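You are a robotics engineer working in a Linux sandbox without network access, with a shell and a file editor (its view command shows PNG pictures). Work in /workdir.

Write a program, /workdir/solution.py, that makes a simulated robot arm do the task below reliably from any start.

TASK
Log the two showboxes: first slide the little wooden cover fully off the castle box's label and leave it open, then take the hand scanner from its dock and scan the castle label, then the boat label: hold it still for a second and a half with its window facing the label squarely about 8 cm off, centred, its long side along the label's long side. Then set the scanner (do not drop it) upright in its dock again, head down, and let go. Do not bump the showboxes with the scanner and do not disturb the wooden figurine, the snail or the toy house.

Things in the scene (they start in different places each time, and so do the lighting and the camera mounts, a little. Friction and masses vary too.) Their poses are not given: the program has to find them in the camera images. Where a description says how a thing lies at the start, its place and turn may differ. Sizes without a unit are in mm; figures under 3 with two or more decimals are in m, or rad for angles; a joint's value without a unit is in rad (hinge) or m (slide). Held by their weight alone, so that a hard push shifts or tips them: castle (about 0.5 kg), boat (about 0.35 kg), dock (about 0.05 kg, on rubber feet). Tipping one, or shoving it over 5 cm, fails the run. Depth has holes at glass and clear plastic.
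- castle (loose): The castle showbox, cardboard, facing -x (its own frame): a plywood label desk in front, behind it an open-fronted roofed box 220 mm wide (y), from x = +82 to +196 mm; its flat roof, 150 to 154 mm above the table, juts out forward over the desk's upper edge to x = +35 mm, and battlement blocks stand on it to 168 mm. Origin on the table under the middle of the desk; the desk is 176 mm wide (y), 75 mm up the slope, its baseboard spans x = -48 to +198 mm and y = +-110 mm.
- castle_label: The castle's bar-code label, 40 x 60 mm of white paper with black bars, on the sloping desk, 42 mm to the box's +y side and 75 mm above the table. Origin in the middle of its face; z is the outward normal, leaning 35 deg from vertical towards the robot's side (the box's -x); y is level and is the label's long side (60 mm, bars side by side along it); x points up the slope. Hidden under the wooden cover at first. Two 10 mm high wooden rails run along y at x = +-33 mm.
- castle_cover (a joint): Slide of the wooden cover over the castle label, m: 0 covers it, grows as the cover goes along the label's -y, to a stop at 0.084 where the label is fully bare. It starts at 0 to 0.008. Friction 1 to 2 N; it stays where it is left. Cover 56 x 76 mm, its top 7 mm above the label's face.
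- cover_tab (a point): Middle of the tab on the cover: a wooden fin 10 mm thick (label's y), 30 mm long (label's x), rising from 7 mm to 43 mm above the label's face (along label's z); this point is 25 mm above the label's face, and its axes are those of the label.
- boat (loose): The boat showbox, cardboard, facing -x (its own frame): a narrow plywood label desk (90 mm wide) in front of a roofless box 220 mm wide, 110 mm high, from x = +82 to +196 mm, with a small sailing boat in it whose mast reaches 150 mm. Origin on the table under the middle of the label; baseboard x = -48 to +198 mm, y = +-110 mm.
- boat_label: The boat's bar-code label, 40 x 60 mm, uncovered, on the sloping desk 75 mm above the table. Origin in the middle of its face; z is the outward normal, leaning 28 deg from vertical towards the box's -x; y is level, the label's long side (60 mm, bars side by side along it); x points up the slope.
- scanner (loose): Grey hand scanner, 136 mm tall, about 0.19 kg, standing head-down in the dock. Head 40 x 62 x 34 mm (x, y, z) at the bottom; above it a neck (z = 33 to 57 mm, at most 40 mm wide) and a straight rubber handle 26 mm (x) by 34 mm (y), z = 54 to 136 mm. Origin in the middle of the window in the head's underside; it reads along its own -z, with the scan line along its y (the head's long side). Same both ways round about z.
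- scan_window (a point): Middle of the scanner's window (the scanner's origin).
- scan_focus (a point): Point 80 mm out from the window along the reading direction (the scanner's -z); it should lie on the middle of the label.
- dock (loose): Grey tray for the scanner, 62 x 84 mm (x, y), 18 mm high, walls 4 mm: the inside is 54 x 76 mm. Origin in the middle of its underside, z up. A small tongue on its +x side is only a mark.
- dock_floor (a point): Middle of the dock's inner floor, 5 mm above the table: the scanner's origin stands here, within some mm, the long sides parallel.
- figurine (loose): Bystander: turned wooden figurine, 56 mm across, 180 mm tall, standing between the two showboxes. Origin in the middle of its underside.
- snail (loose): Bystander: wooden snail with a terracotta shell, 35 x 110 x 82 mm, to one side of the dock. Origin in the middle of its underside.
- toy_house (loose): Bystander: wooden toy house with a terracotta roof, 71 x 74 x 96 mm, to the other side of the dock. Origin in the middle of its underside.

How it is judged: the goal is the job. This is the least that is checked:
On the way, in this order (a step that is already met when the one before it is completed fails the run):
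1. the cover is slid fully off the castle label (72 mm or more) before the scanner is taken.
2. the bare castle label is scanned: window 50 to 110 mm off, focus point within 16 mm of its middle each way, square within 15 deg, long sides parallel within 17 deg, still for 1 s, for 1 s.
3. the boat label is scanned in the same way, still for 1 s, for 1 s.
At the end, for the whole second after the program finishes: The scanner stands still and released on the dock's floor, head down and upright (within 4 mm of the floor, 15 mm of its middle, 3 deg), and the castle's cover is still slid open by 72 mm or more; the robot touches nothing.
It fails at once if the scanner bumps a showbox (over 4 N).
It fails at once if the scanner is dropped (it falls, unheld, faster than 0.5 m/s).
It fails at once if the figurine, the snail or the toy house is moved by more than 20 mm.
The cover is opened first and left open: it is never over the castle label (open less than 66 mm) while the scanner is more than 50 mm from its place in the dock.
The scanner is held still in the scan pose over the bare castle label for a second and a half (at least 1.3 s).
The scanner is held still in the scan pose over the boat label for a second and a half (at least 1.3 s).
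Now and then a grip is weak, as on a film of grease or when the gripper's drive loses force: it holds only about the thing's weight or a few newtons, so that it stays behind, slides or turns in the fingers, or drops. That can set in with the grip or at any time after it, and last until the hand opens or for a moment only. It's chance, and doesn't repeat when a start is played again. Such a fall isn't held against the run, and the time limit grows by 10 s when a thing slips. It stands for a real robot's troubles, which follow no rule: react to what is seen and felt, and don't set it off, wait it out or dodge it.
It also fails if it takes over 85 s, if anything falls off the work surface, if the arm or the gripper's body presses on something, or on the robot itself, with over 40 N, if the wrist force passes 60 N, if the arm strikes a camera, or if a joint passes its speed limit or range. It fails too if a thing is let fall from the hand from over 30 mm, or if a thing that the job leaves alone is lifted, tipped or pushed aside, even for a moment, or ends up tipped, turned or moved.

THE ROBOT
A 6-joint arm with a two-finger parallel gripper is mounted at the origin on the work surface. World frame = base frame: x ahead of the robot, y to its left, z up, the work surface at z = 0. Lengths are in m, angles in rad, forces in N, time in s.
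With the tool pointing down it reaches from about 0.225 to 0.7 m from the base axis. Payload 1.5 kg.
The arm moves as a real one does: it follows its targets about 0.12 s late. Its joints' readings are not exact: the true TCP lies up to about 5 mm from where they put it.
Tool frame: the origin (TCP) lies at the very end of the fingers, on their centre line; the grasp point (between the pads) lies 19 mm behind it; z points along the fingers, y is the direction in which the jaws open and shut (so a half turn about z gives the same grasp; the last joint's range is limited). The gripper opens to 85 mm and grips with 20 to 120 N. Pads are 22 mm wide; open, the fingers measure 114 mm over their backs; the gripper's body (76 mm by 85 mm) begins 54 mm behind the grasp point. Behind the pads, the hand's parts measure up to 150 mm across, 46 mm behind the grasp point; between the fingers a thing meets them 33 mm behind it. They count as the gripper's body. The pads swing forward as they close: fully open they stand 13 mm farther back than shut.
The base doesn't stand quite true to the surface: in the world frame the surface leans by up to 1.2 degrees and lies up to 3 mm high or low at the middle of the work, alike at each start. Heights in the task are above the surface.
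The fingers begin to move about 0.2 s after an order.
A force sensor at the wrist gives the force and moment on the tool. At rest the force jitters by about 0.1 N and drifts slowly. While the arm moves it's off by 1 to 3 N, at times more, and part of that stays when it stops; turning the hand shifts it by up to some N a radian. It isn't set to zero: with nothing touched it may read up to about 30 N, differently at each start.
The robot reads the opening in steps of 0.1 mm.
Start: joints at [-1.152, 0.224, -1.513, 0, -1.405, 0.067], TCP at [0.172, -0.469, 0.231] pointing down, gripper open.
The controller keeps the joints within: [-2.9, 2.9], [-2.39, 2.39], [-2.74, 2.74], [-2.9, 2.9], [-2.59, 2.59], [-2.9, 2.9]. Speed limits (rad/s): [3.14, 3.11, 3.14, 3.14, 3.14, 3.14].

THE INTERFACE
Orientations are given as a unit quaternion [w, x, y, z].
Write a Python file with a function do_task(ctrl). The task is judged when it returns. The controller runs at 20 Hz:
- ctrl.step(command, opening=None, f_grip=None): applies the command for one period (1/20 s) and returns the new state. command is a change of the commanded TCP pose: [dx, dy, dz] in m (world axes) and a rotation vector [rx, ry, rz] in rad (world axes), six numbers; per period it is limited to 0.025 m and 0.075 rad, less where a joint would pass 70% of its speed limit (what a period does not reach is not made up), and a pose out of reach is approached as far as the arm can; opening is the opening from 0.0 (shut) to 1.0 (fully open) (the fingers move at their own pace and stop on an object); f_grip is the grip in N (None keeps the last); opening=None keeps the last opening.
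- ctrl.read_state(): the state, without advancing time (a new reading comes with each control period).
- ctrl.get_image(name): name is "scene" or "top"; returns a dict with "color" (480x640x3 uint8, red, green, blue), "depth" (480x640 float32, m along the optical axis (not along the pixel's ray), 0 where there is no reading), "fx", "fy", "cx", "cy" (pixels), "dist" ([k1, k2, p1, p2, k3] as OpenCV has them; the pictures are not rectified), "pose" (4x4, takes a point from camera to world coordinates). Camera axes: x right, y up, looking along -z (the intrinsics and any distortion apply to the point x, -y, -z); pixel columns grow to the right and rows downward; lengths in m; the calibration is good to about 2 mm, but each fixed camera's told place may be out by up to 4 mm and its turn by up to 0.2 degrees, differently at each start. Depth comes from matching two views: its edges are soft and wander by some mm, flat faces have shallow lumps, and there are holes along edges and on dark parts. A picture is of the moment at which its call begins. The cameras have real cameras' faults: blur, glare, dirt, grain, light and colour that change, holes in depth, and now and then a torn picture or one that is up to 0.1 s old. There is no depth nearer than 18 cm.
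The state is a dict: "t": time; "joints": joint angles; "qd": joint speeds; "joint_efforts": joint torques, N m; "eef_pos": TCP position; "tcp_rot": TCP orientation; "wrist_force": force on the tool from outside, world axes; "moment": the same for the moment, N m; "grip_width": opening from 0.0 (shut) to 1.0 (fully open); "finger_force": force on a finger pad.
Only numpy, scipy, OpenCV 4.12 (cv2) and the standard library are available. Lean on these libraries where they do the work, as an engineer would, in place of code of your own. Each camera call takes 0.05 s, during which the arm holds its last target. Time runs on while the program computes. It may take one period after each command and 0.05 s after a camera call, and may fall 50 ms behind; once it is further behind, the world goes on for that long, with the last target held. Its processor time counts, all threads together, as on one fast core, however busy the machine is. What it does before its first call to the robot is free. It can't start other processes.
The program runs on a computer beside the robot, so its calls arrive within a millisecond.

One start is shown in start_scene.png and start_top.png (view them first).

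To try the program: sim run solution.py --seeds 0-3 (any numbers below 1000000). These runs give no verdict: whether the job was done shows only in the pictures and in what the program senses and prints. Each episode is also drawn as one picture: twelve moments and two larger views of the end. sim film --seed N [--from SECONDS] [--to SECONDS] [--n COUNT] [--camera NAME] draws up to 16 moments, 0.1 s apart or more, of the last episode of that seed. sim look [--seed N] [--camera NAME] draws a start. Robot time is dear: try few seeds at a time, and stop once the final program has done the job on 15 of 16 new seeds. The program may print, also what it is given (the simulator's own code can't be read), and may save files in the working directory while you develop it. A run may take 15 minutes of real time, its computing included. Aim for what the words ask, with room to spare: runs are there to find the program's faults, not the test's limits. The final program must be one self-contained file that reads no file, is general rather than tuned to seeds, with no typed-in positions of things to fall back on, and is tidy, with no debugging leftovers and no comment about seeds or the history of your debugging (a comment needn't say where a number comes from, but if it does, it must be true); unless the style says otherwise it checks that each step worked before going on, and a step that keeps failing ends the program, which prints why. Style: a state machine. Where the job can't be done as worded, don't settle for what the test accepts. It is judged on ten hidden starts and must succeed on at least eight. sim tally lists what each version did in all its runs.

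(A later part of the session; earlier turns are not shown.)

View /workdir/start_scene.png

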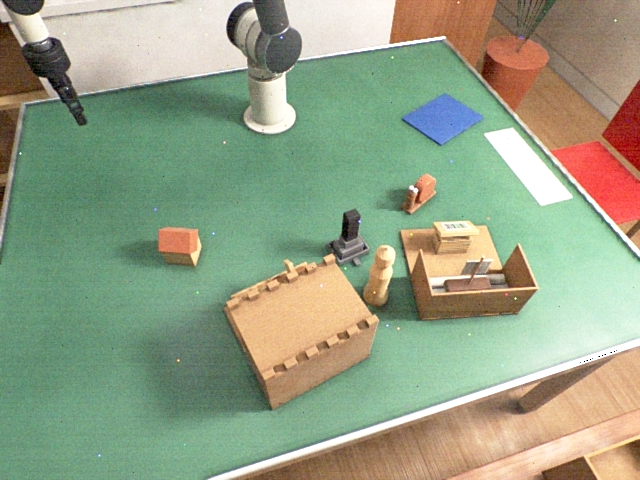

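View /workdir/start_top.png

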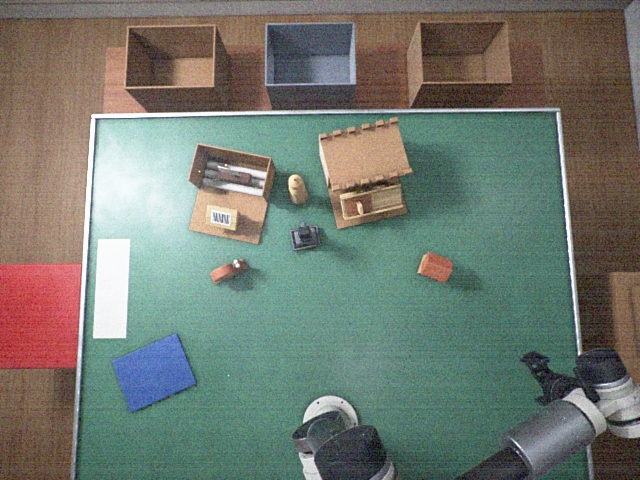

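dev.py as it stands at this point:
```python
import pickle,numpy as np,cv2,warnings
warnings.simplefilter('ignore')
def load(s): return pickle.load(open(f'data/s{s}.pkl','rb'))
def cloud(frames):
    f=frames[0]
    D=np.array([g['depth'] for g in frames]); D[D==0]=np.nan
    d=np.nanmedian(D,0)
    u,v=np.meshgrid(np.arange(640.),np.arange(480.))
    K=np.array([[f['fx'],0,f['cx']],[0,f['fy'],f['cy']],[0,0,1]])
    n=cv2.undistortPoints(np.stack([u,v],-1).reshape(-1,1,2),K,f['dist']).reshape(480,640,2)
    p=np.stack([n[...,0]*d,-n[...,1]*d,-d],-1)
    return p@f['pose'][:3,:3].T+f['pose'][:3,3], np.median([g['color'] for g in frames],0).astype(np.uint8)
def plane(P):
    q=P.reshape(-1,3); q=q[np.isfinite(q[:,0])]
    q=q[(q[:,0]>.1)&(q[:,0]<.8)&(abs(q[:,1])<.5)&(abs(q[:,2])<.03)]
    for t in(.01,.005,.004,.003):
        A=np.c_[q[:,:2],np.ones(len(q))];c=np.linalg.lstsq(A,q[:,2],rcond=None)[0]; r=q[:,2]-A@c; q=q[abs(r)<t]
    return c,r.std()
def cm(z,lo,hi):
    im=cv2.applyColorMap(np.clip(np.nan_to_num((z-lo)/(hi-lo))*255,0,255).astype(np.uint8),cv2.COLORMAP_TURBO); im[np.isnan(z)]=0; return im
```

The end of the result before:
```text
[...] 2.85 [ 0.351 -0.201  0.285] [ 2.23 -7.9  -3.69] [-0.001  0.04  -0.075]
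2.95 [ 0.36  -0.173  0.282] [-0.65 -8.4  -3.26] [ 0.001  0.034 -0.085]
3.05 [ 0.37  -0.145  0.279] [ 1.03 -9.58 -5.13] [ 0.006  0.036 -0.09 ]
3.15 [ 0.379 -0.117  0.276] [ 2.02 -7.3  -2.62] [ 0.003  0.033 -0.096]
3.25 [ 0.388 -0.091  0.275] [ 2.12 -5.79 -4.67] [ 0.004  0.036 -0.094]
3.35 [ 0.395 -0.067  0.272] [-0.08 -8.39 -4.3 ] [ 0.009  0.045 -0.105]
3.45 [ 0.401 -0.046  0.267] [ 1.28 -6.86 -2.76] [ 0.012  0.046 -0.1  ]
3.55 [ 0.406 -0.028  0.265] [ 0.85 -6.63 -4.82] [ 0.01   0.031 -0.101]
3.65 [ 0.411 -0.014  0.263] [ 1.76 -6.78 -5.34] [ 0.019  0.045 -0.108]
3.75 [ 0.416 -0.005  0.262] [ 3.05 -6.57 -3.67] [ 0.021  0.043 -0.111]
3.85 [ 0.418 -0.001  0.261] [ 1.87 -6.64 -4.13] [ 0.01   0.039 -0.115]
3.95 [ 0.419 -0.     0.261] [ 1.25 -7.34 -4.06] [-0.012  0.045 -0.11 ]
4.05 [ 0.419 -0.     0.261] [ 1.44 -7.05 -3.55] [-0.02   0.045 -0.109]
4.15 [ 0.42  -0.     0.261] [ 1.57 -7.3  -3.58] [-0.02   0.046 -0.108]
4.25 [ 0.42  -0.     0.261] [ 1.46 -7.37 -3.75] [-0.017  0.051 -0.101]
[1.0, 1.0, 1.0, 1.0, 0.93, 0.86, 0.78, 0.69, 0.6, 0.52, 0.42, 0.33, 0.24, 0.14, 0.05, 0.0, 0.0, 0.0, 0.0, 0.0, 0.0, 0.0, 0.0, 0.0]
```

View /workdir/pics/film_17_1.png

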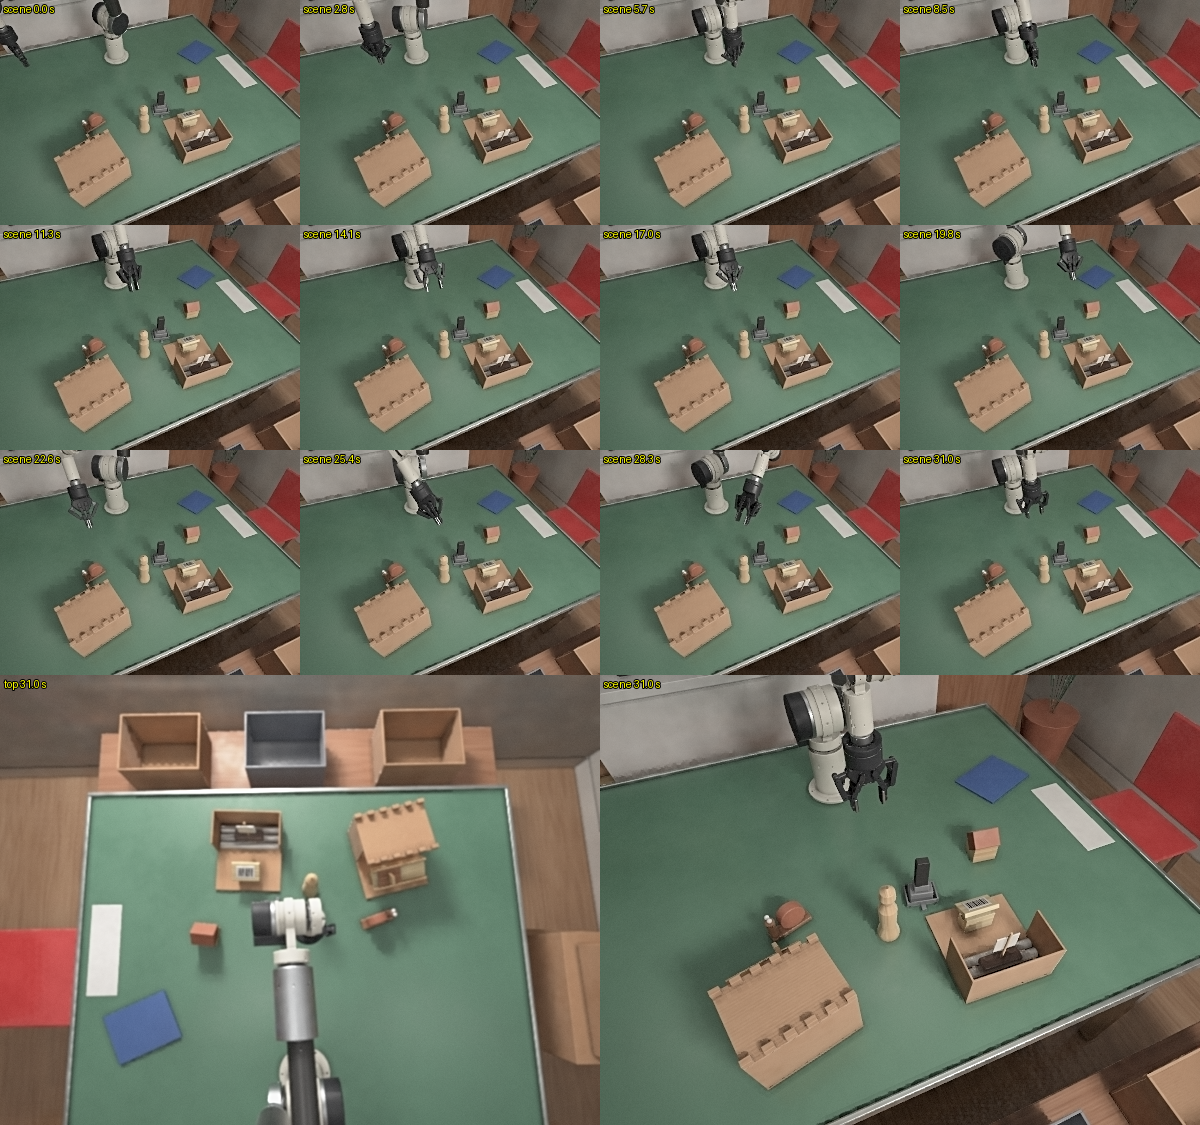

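```bash
cd /workdir; rm -f data/cal.pkl; cat >> dev.py <<'E'
def scatter(p,a,b,ra,rb,c=None,k=3,title=''):
    W,H=int((ra[1]-ra[0])*k),int((rb[1]-rb[0])*k); im=np.full((H,W,3),255,np.uint8)
    for x in range(int(np.ceil(ra[0]/10))*10,ra[1],10):
        X=int((x-ra[0])*k); cv2.line(im,(X,0),(X,H),(200,200,200) if x%50 else (120,120,120))
        if x%20==0: cv2.putText(im,str(x),(X-8,10),0,.35,(0,0,0))
    for y in range(int(np.ceil(rb[0]/10))*10,rb[1],10):
        Y=int((rb[1]-y)*k); cv2.line(im,(0,Y),(W,Y),(200,200,200) if y%50 else (120,120,120))
        if y%20==0: cv2.putText(im,str(y),(0,Y),0,.35,(0,0,0))
    X=((p[:,a]*1000-ra[0])*k).astype(int);Y=((rb[1]-p[:,b]*1000)*k).astype(int)
    m=(X>=0)&(X<W-1)&(Y>=0)&(Y<H-1)
    if c is None:
        o=p[:,3-a-b]; c=cm(o[None],np.percentile(o,1),np.percentile(o,99))[0]
    for dx,dy in ((0,0),(1,0),(0,1),(1,1)) if len(p)<40000 else ((0,0),): im[Y[m]+dy,X[m]+dx]=c[m]
    cv2.putText(im,title,(30,30),0,.6,(0,0,255)); return im
E
python3 - <<'E'
from dev import *
from scipy.spatial.transform import Rotation as R
log,shots=pickle.load(open('data/cal2.pkl','rb'))
def pts(sh):
    s=sh['state'];o=[]
    for n in('top','scene'):
        P,C=cloud(sh[n]); g=np.hypot(*[np.linalg.norm(x,axis=-1) for x in np.gradient(P,axis=(0,1))])
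        p=R.from_quat(s['tcp_rot'],scalar_first=True).inv().apply(P[g<.007]-s['eef_pos'])
        o.append(p[(abs(p[:,:2]).max(1)<.1)&(p[:,2]<.02)&(p[:,2]>-.3)])
    print(s['grip_width'],[len(x) for x in o]); return o
A=[pts(s) for s in shots]
g=[np.vstack([a[1] for a in A[:3]]),np.vstack([a[1] for a in A[3:]]),np.vstack([np.vstack(pts(load(s))) for s in range(4)])]
cv2.imwrite('a.png',np.vstack([np.hstack([scatter(p,a,2,(-100,100),(-250,10)) for p in g]) for a in(1,0)]))
E
```

View /workdir/a.png

```text
0.0 [306, 4358]
0.0 [101, 4203]
0.0 [104, 3269]
0.30962529274004685 [1468, 2556]
0.30962529274004685 [1691, 3596]
1.0001170960187353 [797, 2221]
1.0001170960187353 [650, 1550]
1.0001170960187353 [693, 2209]
1.0001170960187353 [760, 2227]
```

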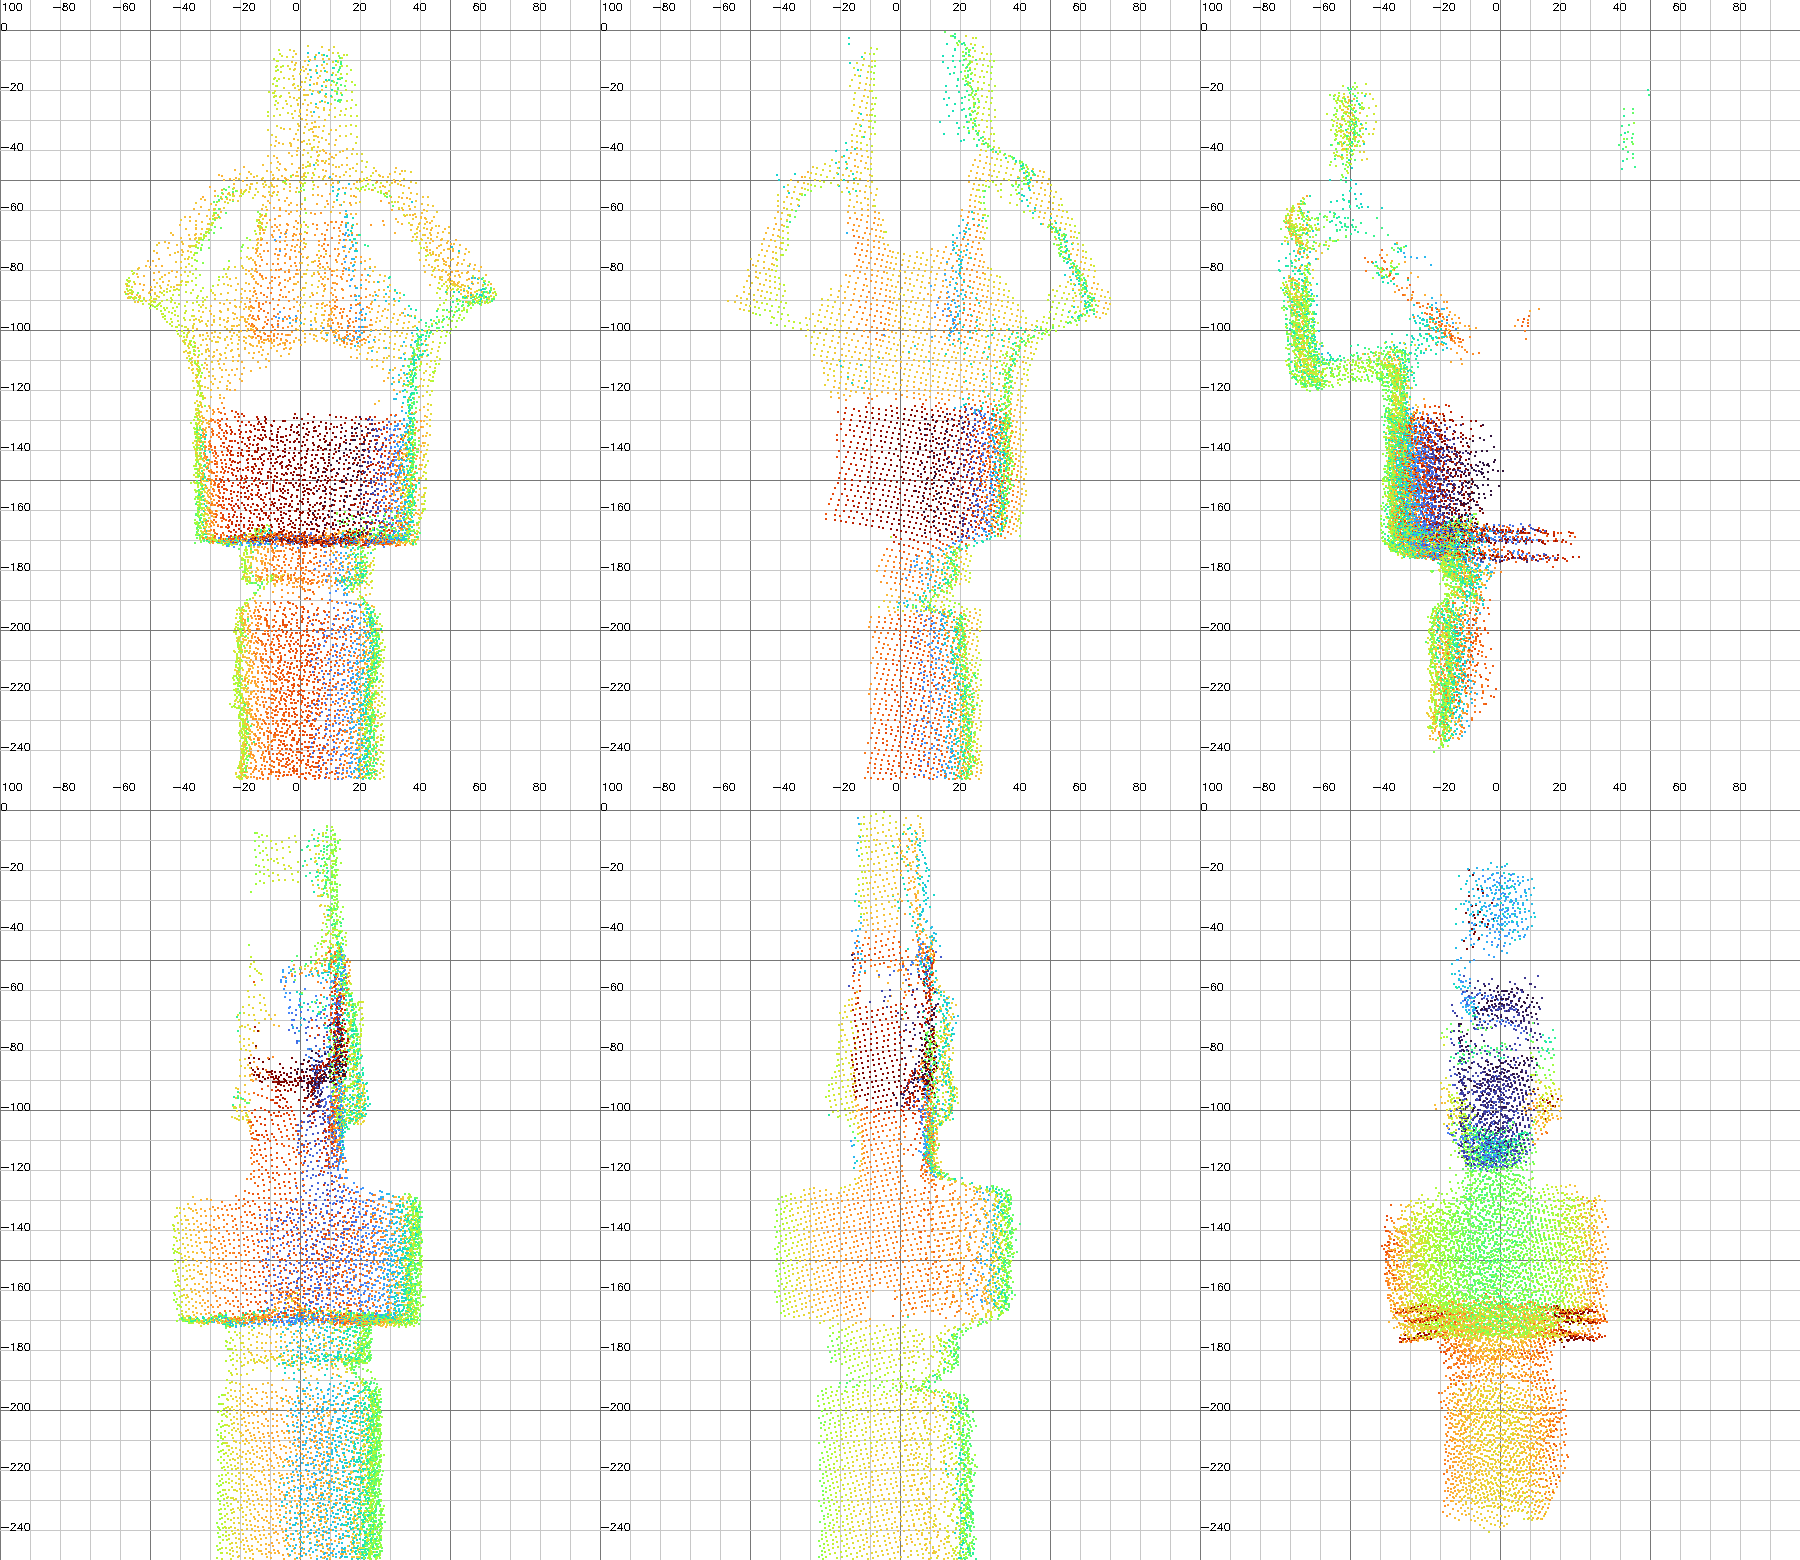

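```bash
cd /workdir; cat > p1.py <<'E'
"""Log two showboxes: open the castle's cover, scan both labels, dock the scanner.

Things are found by fitting solid models to the depth images. Poses are 4x4 matrices in the
table frame, which is the base frame levelled on the work surface. Job is the state machine.
"""
from enum import Enum, auto
from itertools import product

import cv2
import numpy as np
from numpy.linalg import inv, norm
from scipy import ndimage
from scipy.optimize import least_squares
from scipy.spatial import cKDTree
from scipy.spatial.transform import Rotation

MM = 1e-3


# ---------------------------------------------------------------- geometry

def shift(x=0.0, y=0.0, z=0.0):
    pose = np.eye(4)
    pose[:3, 3] = x, y, z
    return pose


def turn(axis, degrees):
    pose = np.eye(4)
    pose[:3, :3] = Rotation.from_euler(axis, degrees, degrees=True).as_matrix()
    return pose


def motion(vector):
    """The pose given by a translation and a rotation vector."""
    pose = shift(*vector[:3])
    pose[:3, :3] = Rotation.from_rotvec(vector[3:]).as_matrix()
    return pose


def change(start, end):
    """Translation and rotation vector, in the outer axes, from one pose to another."""
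    rotation = Rotation.from_matrix(end[:3, :3] @ start[:3, :3].T)
    return np.r_[end[:3, 3] - start[:3, 3], rotation.as_rotvec()]


def changed(pose, vector):
    result = motion(np.r_[0, 0, 0, vector[3:]]) @ pose
    result[:3, 3] = pose[:3, 3] + vector[:3]
    return result


def apart(a, b):
    """Distance (m) and angle (degrees) between two poses."""
    vector = change(a, b)
    return norm(vector[:3]), np.degrees(norm(vector[3:]))


def lean(pose):
    """Degrees between a pose's z axis and the vertical."""
    return np.degrees(np.arccos(np.clip(pose[2, 2], -1, 1)))


def outward(pose, points):
    return np.asarray(points) @ pose[:3, :3].T + pose[:3, 3]


def inward(pose, points):
    return (np.asarray(points) - pose[:3, 3]) @ pose[:3, :3]


def box(x, y, z, frame=np.eye(4)):
    """A solid, as a list of (pose, half sizes). Extents are in mm: (low, high) or a half size."""
    spans = np.array([e if isinstance(e, tuple) else (-e, e) for e in (x, y, z)]) * MM
    return [(frame @ shift(*spans.mean(1)), np.ptp(spans, axis=1) / 2)]


def placed(pose, solid):
    return [(pose @ frame, half) for frame, half in solid]


def distance(solid, points):
    """Signed distance of points from a solid's surface."""
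    nearest = np.full(len(points), np.inf)
    for frame, half in solid:
        excess = (np.abs(inward(frame, points)) - half).T.copy()
        signed = norm(np.maximum(excess, 0), axis=0) + np.minimum(excess.max(0), 0)
        nearest = np.minimum(nearest, signed)
    return nearest


def thinned(points, count):
    return points[::len(points) // count + 1]


# ---------------------------------------------------------------- models

def label_frame(y, slope):
    return shift(0, y, 75 * MM) @ turn("y", -slope)


CASTLE_LABEL = label_frame(42 * MM, 35)
BOAT_LABEL = label_frame(0, 28)
BASEBOARD = box((-48, 198), 110, (0, 6))
CASTLE = (BASEBOARD + box((82, 196), 110, (0, 154)) + box((35, 196), 110, (150, 154))
          + box(37.5, (-130, 46), (-8, 0), CASTLE_LABEL)
          + box((29, 37), (-130, 46), (0, 10), CASTLE_LABEL)
          + box((-37, -29), (-130, 46), (0, 10), CASTLE_LABEL))
TAB = box(15, 5, (7, 43))
COVER = box(28, 38, (0, 7)) + TAB
BOAT = (BASEBOARD + box((192, 196), 110, (0, 110)) + box((82, 196), (106, 110), (0, 110))
        + box((82, 196), (-110, -106), (0, 110)) + box(30, 45, (-8, 0), BOAT_LABEL))
SCANNER = (box(20, 31, (0, 34)) + box(16, 20, (33, 57)) + box(13, 17, (54, 136)))
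DOCK = (box(31, 42, (0, 5)) + box((27, 31), 42, (0, 18)) + box((-31, -27), 42, (0, 18))
        + box(31, (38, 42), (0, 18)) + box(31, (-42, -38), (0, 18)))
DOCK_FLOOR = shift(z=5 * MM)


# ---------------------------------------------------------------- vision

ON_TABLE = [0, 1, 5]
ANY_WAY = [0, 1, 2, 3, 4, 5]


class Camera:
    """A fixed depth camera that gives points in the table frame."""

    def __init__(self, ctrl, name):
        self.ctrl, self.name = ctrl, name
        image = ctrl.get_image(name)
        rows, columns = image["depth"].shape
        matrix = np.array([[image["fx"], 0, image["cx"]], [0, image["fy"], image["cy"]], [0, 0, 1]])
        pixels = np.dstack(np.meshgrid(np.arange(columns), np.arange(rows))).astype(np.float32)
        flat = cv2.undistortPoints(pixels.reshape(-1, 1, 2), matrix, np.asarray(image["dist"]))
        x, y = flat.reshape(rows, columns, 2).transpose(2, 0, 1)
        self.rays = np.dstack([x, -y, -np.ones_like(x)])
        self.pose = np.array(image["pose"])
        self.table = fit_table(self.points(3, floor=-40 * MM))
        self.pose = inv(self.table) @ self.pose

    def points(self, frames=3, floor=9 * MM):
        """Points over the work area, leaving out the smeared ones along depth edges."""
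        depths = [self.ctrl.get_image(self.name)["depth"] for _ in range(frames)]
        depth = np.median(depths, axis=0)
        jump = cv2.morphologyEx(depth, cv2.MORPH_GRADIENT,
                                cv2.getStructuringElement(cv2.MORPH_CROSS, (3, 3)))
        good = (depth > 0) & (jump < 0.016 * depth)
        points = outward(self.pose, self.rays[good] * depth[good, None])
        x, y, z = points.T
        return points[(x > 0.1) & (x < 0.9) & (np.abs(y) < 0.6) & (z > floor) & (z < 0.6)]


def fit_table(points):
    """The table frame, as a pose in the frame of the points."""
    points = thinned(points[points[:, 2] < 40 * MM], 8000)
    terms = np.c_[points[:, :2], np.ones(len(points))]
    a, b, height = least_squares(lambda c: (terms @ c - points[:, 2]) / MM, np.zeros(3),
                                 loss="cauchy", f_scale=2).x
    return motion([0, 0, height, b, -a, 0])


def fit(solid, pose, points, freedoms, reaches=(15 * MM, 6 * MM), count=1500):
    """Move a solid along some of its own six axes until its surface lies on the points."""
    def moved(values):
        vector = np.zeros(6)
        vector[freedoms] = values
        return motion(vector * [MM, MM, MM, 0.02, 0.02, 0.02])

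    for reach in reaches:
        local = inward(pose, points)
        local = thinned(local[np.abs(distance(solid, local)) < reach], count)
        if len(local) < 20:
            break
        result = least_squares(lambda v: distance(solid, inward(moved(v), local)) / MM,
                               np.zeros(len(freedoms)), loss="cauchy", f_scale=reach / MM / 3,
                               x_scale=3, ftol=1e-4, max_nfev=20)
        pose = pose @ moved(result.x)
    return pose


def support(solid, pose, points):
    """How many points lie on the solid's surface, weighted by their nearness to it."""
    return np.exp(-(distance(solid, inward(pose, points)) / (3 * MM)) ** 2).sum()


CELL = 5 * MM
GRID_CORNER = np.array([-0.1, -0.8])
GRID_SHAPE = (240, 320)


def cells(points):
    return tuple(np.round((points[:, :2] - GRID_CORNER) / CELL).astype(int).T)


def height_map(points):
    heights = np.zeros(GRID_SHAPE, np.float32)
    np.maximum.at(heights, cells(points), points[:, 2].astype(np.float32))
    return heights


def clusters(points, least=30):
    """Split points into groups that hang together as seen from above."""
    labels, count = ndimage.label(height_map(points) > 0, np.ones((3, 3)))
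    owner = labels[cells(points)]
    return [points[owner == k] for k in np.flatnonzero(np.bincount(owner) >= least)]


def find_showbox(solid, points):
    """A showbox's rough pose, by matching its plan of heights at every turn."""
    size, middle = 71, shift(x=75 * MM)
    axis, levels = (np.arange(size) - size // 2) * CELL, np.arange(0, 0.17, CELL)
    grid = np.stack(np.meshgrid(axis, axis, levels, indexing="ij"), -1).reshape(-1, 3)
    inside = distance(solid, outward(middle, grid)).reshape(size, size, -1) < 0.6 * CELL
    plan = (inside * levels).max(2).astype(np.float32)
    heights, matches = height_map(points), []
    for yaw in range(0, 360, 8):
        matrix = cv2.getRotationMatrix2D((size // 2, size // 2), yaw, 1)
        template = cv2.warpAffine(plan, matrix, (size, size))
        mask = (template > 0).astype(np.uint8)
        cost, _, (j, i), _ = cv2.minMaxLoc(
            cv2.matchTemplate(heights, template, cv2.TM_SQDIFF, mask=mask))
        matches.append((cost, yaw, i, j))
    _, yaw, i, j = min(matches)
    centre = GRID_CORNER + (np.array([i, j]) + size // 2) * CELL
    return shift(*centre) @ turn("z", yaw) @ inv(middle)
E
cat > t1.py <<'E'
from dev import *
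from p1 import *
import time
class Fake:
    def __init__(s,d): s.d=d;s.i=0
    def get_image(s,n): s.i+=1; return s.d[n][s.i%len(s.d[n])]
def f(T): return np.r_[T[:2,3]*1000,np.degrees(np.arctan2(T[1,0],T[0,0]))].round(1)
acc={k:[] for k in 'cbs'}
np.set_printoptions(suppress=True,linewidth=200)
for s in range(16):
    d=load(s);c=Fake(d);t=time.process_time()
    cams=[Camera(c,n) for n in('top','scene')];V=[k.points(5) for k in cams];V=[v[v[:,2]<.2] for v in V];A=np.vstack(V);t1=time.process_time()
    o=[];df=[];Ts=[]
    for k,m in(('c',CASTLE),('b',BOAT)):
        T0=find_showbox(m,A);T=[fit(m,T0,v,ON_TABLE) for v in V]
        for Ti,v in zip(T,V):
            p=inward(Ti,v);acc[k].append(p[distance(box((-60,210),125,(0,200)),p)<0])
        o+=[f(T[0]),f(T[0]@shift(.1))-f(T[1]@shift(.1)),int(support(m,T[0],V[0]))];df.append(o[-2][:2]);Ts.append(T[0])
    df=np.r_[np.mean(df,0)/2000,0];V=[V[0]-df,V[1]+df];A=np.vstack(V)
    for T in Ts: A=A[distance(box((-60,210),125,(0,200)),inward(T,A))>0]
    cl=min(clusters(A[A[:,2]>.12]),key=lambda p:abs(np.percentile(p[:,2],90)-.141));xy=cl[cl[:,2]>.135,:2].mean(0)
    V=[v[norm(v[:,:2]-xy,axis=1)<.07] for v in V];A=np.vstack(V);M=DOCK+placed(DOCK_FLOOR,SCANNER)
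    T=max([fit(M,shift(*xy)@turn('z',a),A,ON_TABLE) for a in(-60,0,60)],key=lambda T:support(M,T,A))
    S=fit(SCANNER,T@DOCK_FLOOR,A[A[:,2]>.023],ON_TABLE);D=fit(DOCK,T,A[A[:,2]<.023],ON_TABLE)
    acc['s'].append(inward(S,A))
    print(s,*o,f(S),f(D)-f(S),round(t1-t,2),round(time.process_time()-t1,2))
c,b,s=[np.vstack(acc[k]) for k in 'cbs']
cv2.imwrite('a.png',np.vstack([np.hstack([scatter(p,0,1,(-60,220),(-125,125)),scatter(p,0,2,(-60,220),(-30,220))]) for p in(c,b)]))
cv2.imwrite('b.png',np.hstack([scatter(s,0,1,(-55,55),(-75,75),k=5),scatter(s,0,2,(-55,55),(-5,145),k=5),scatter(s,1,2,(-55,55),(-5,145),k=5)]))
E
OMP_NUM_THREADS=1 OPENBLAS_NUM_THREADS=1 python3 t1.py
```

View /workdir/a.png

View /workdir/b.png

```text
0 [611.6 220.6 -13. ] [-3.   4.3  1.3] 4213 [ 562.7 -104.     7. ] [ 1.6  7.  -0.6] 1057 [402.  175.4  25.6] [ 9.5 -1.8  0.3] 0.28 0.7
1 [ 619.2 -323.7   18.1] [-7.2  9.8  5.4] 3855 [634.  181.4  -3.1] [-3.6  5.3 -0.6] 1332 [515.6  89.5 -16. ] [-2.7  1.3  3.7] 0.24 0.76
2 [601.6 208.6 -12.3] [-3.  -1.4 -0.7] 3947 [ 677.5 -114.4  -12.8] [ 1.2 -3.   1.9] 1339 [501.9 -18.3  -2.5] [-2.1 -0.4 -1.4] 0.24 0.73
3 [ 656.  -181.5    8.6] [-3.9 -3.7  6.2] 3875 [672.9 123.3 -10.1] [-2.  -4.8 -2.1] 1324 [465.2 -75.5  -4.9] [ 0.2 -3.8  2. ] 0.22 0.72
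4 [653.3 150.2 -12. ] [-4.1  6.8  0. ] 3689 [ 614.2 -288.8   -9.7] [-0.9  7.2 -0.4] 1433 [514.4  35.5  -0.4] [-0.1 -5.  -0.9] 0.23 0.72
5 [ 528.  -174.9   -0.3] [-6.5  3.3  5.8] 4075 [618.3 296.4 -13.6] [-1.2  0.7 -0.7] 1321 [549.2  43.    1.5] [-2.  -4.5 -7.1] 0.21 0.72
6 [533.8 279.4   1.9] [-9.6 -1.   5.5] 4142 [ 636.3 -241.4   -6.1] [-7.8 -0.2  0.2] 1394 [ 502.9 -131.5  -37.3] [-3.7  0.2  3.1] 0.21 0.73
7 [ 662.2 -143.7   -2.1] [ 0.4 -4.5  5.8] 3949 [661.9 228.8   8.2] [ 1.7 -2.7 -1.7] 1449 [ 526.4 -133.2  -12.7] [ 0.5  0.2 -4.3] 0.24 0.81
8 [620.9 272.8  13.6] [-8.3 -2.2  5.4] 4035 [ 693.6 -106.4   -3.5] [-6.6  8.4 -1.2] 1349 [ 567.  -158.8  -20.7] [ 0.2 -2.9 -1.7] 0.24 0.73
9 [ 603.  -275.2   13.4] [3.7 4.  5.6] 3833 [595.8 218.   13.5] [ 5.1 -2.6  0.1] 1321 [479.6  69.  -36.6] [-3.1 -0.9  4. ] 0.21 0.78
10 [582.2 102.   -3.8] [-5.5 -1.8  6.5] 3948 [ 633.3 -237.3    9.1] [-3.   0.3 -0.4] 1307 [446.7 127.2   6.9] [-2.3 -2.2 -0.7] 0.23 0.73
11 [527.6 242.1  -8.6] [-6.7  0.3  4.9] 3784 [ 541.5 -299.   -10.8] [-3.6  5.4 -1.6] 1456 [ 548.3 -103.2   11.4] [1.7 1.2 0. ] 0.21 0.67
12 [ 540.2 -205.6   -3.1] [-6.4  6.9  6.3] 4034 [689.4 115.6 -11.5] [-4.7  2.4 -1.8] 1330 [ 422.3 -205.9  -28.2] [ 1.5 -1.5  0.5] 0.2 0.69
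13 [ 638.2 -264.1   -5.8] [-3.5 -1.7  1.2] 4027 [684.3 212.9 -14.2] [ 3.1  0.8 -0.1] 1334 [452.8 -76.6 -29.9] [-0.3 -2.7  4.2] 0.23 0.74
14 [ 572.  -293.4   16.1] [-4.2 -1.4  5.6] 3937 [702.3 148.4   6.8] [ 1.8 -4.1  0.3] 1283 [417.  127.1   8.2] [-3.6  3.4  0.7] 0.22 0.7
15 [608.5 301.7  -7.6] [-7.1  0.2  5.6] 3820 [ 699.5 -148.6   -2.7] [-2.2  4.4  2. ] 1378 [454.9 168.7   5.8] [-2.5  1.9 -2. ] 0.21 0.71
```

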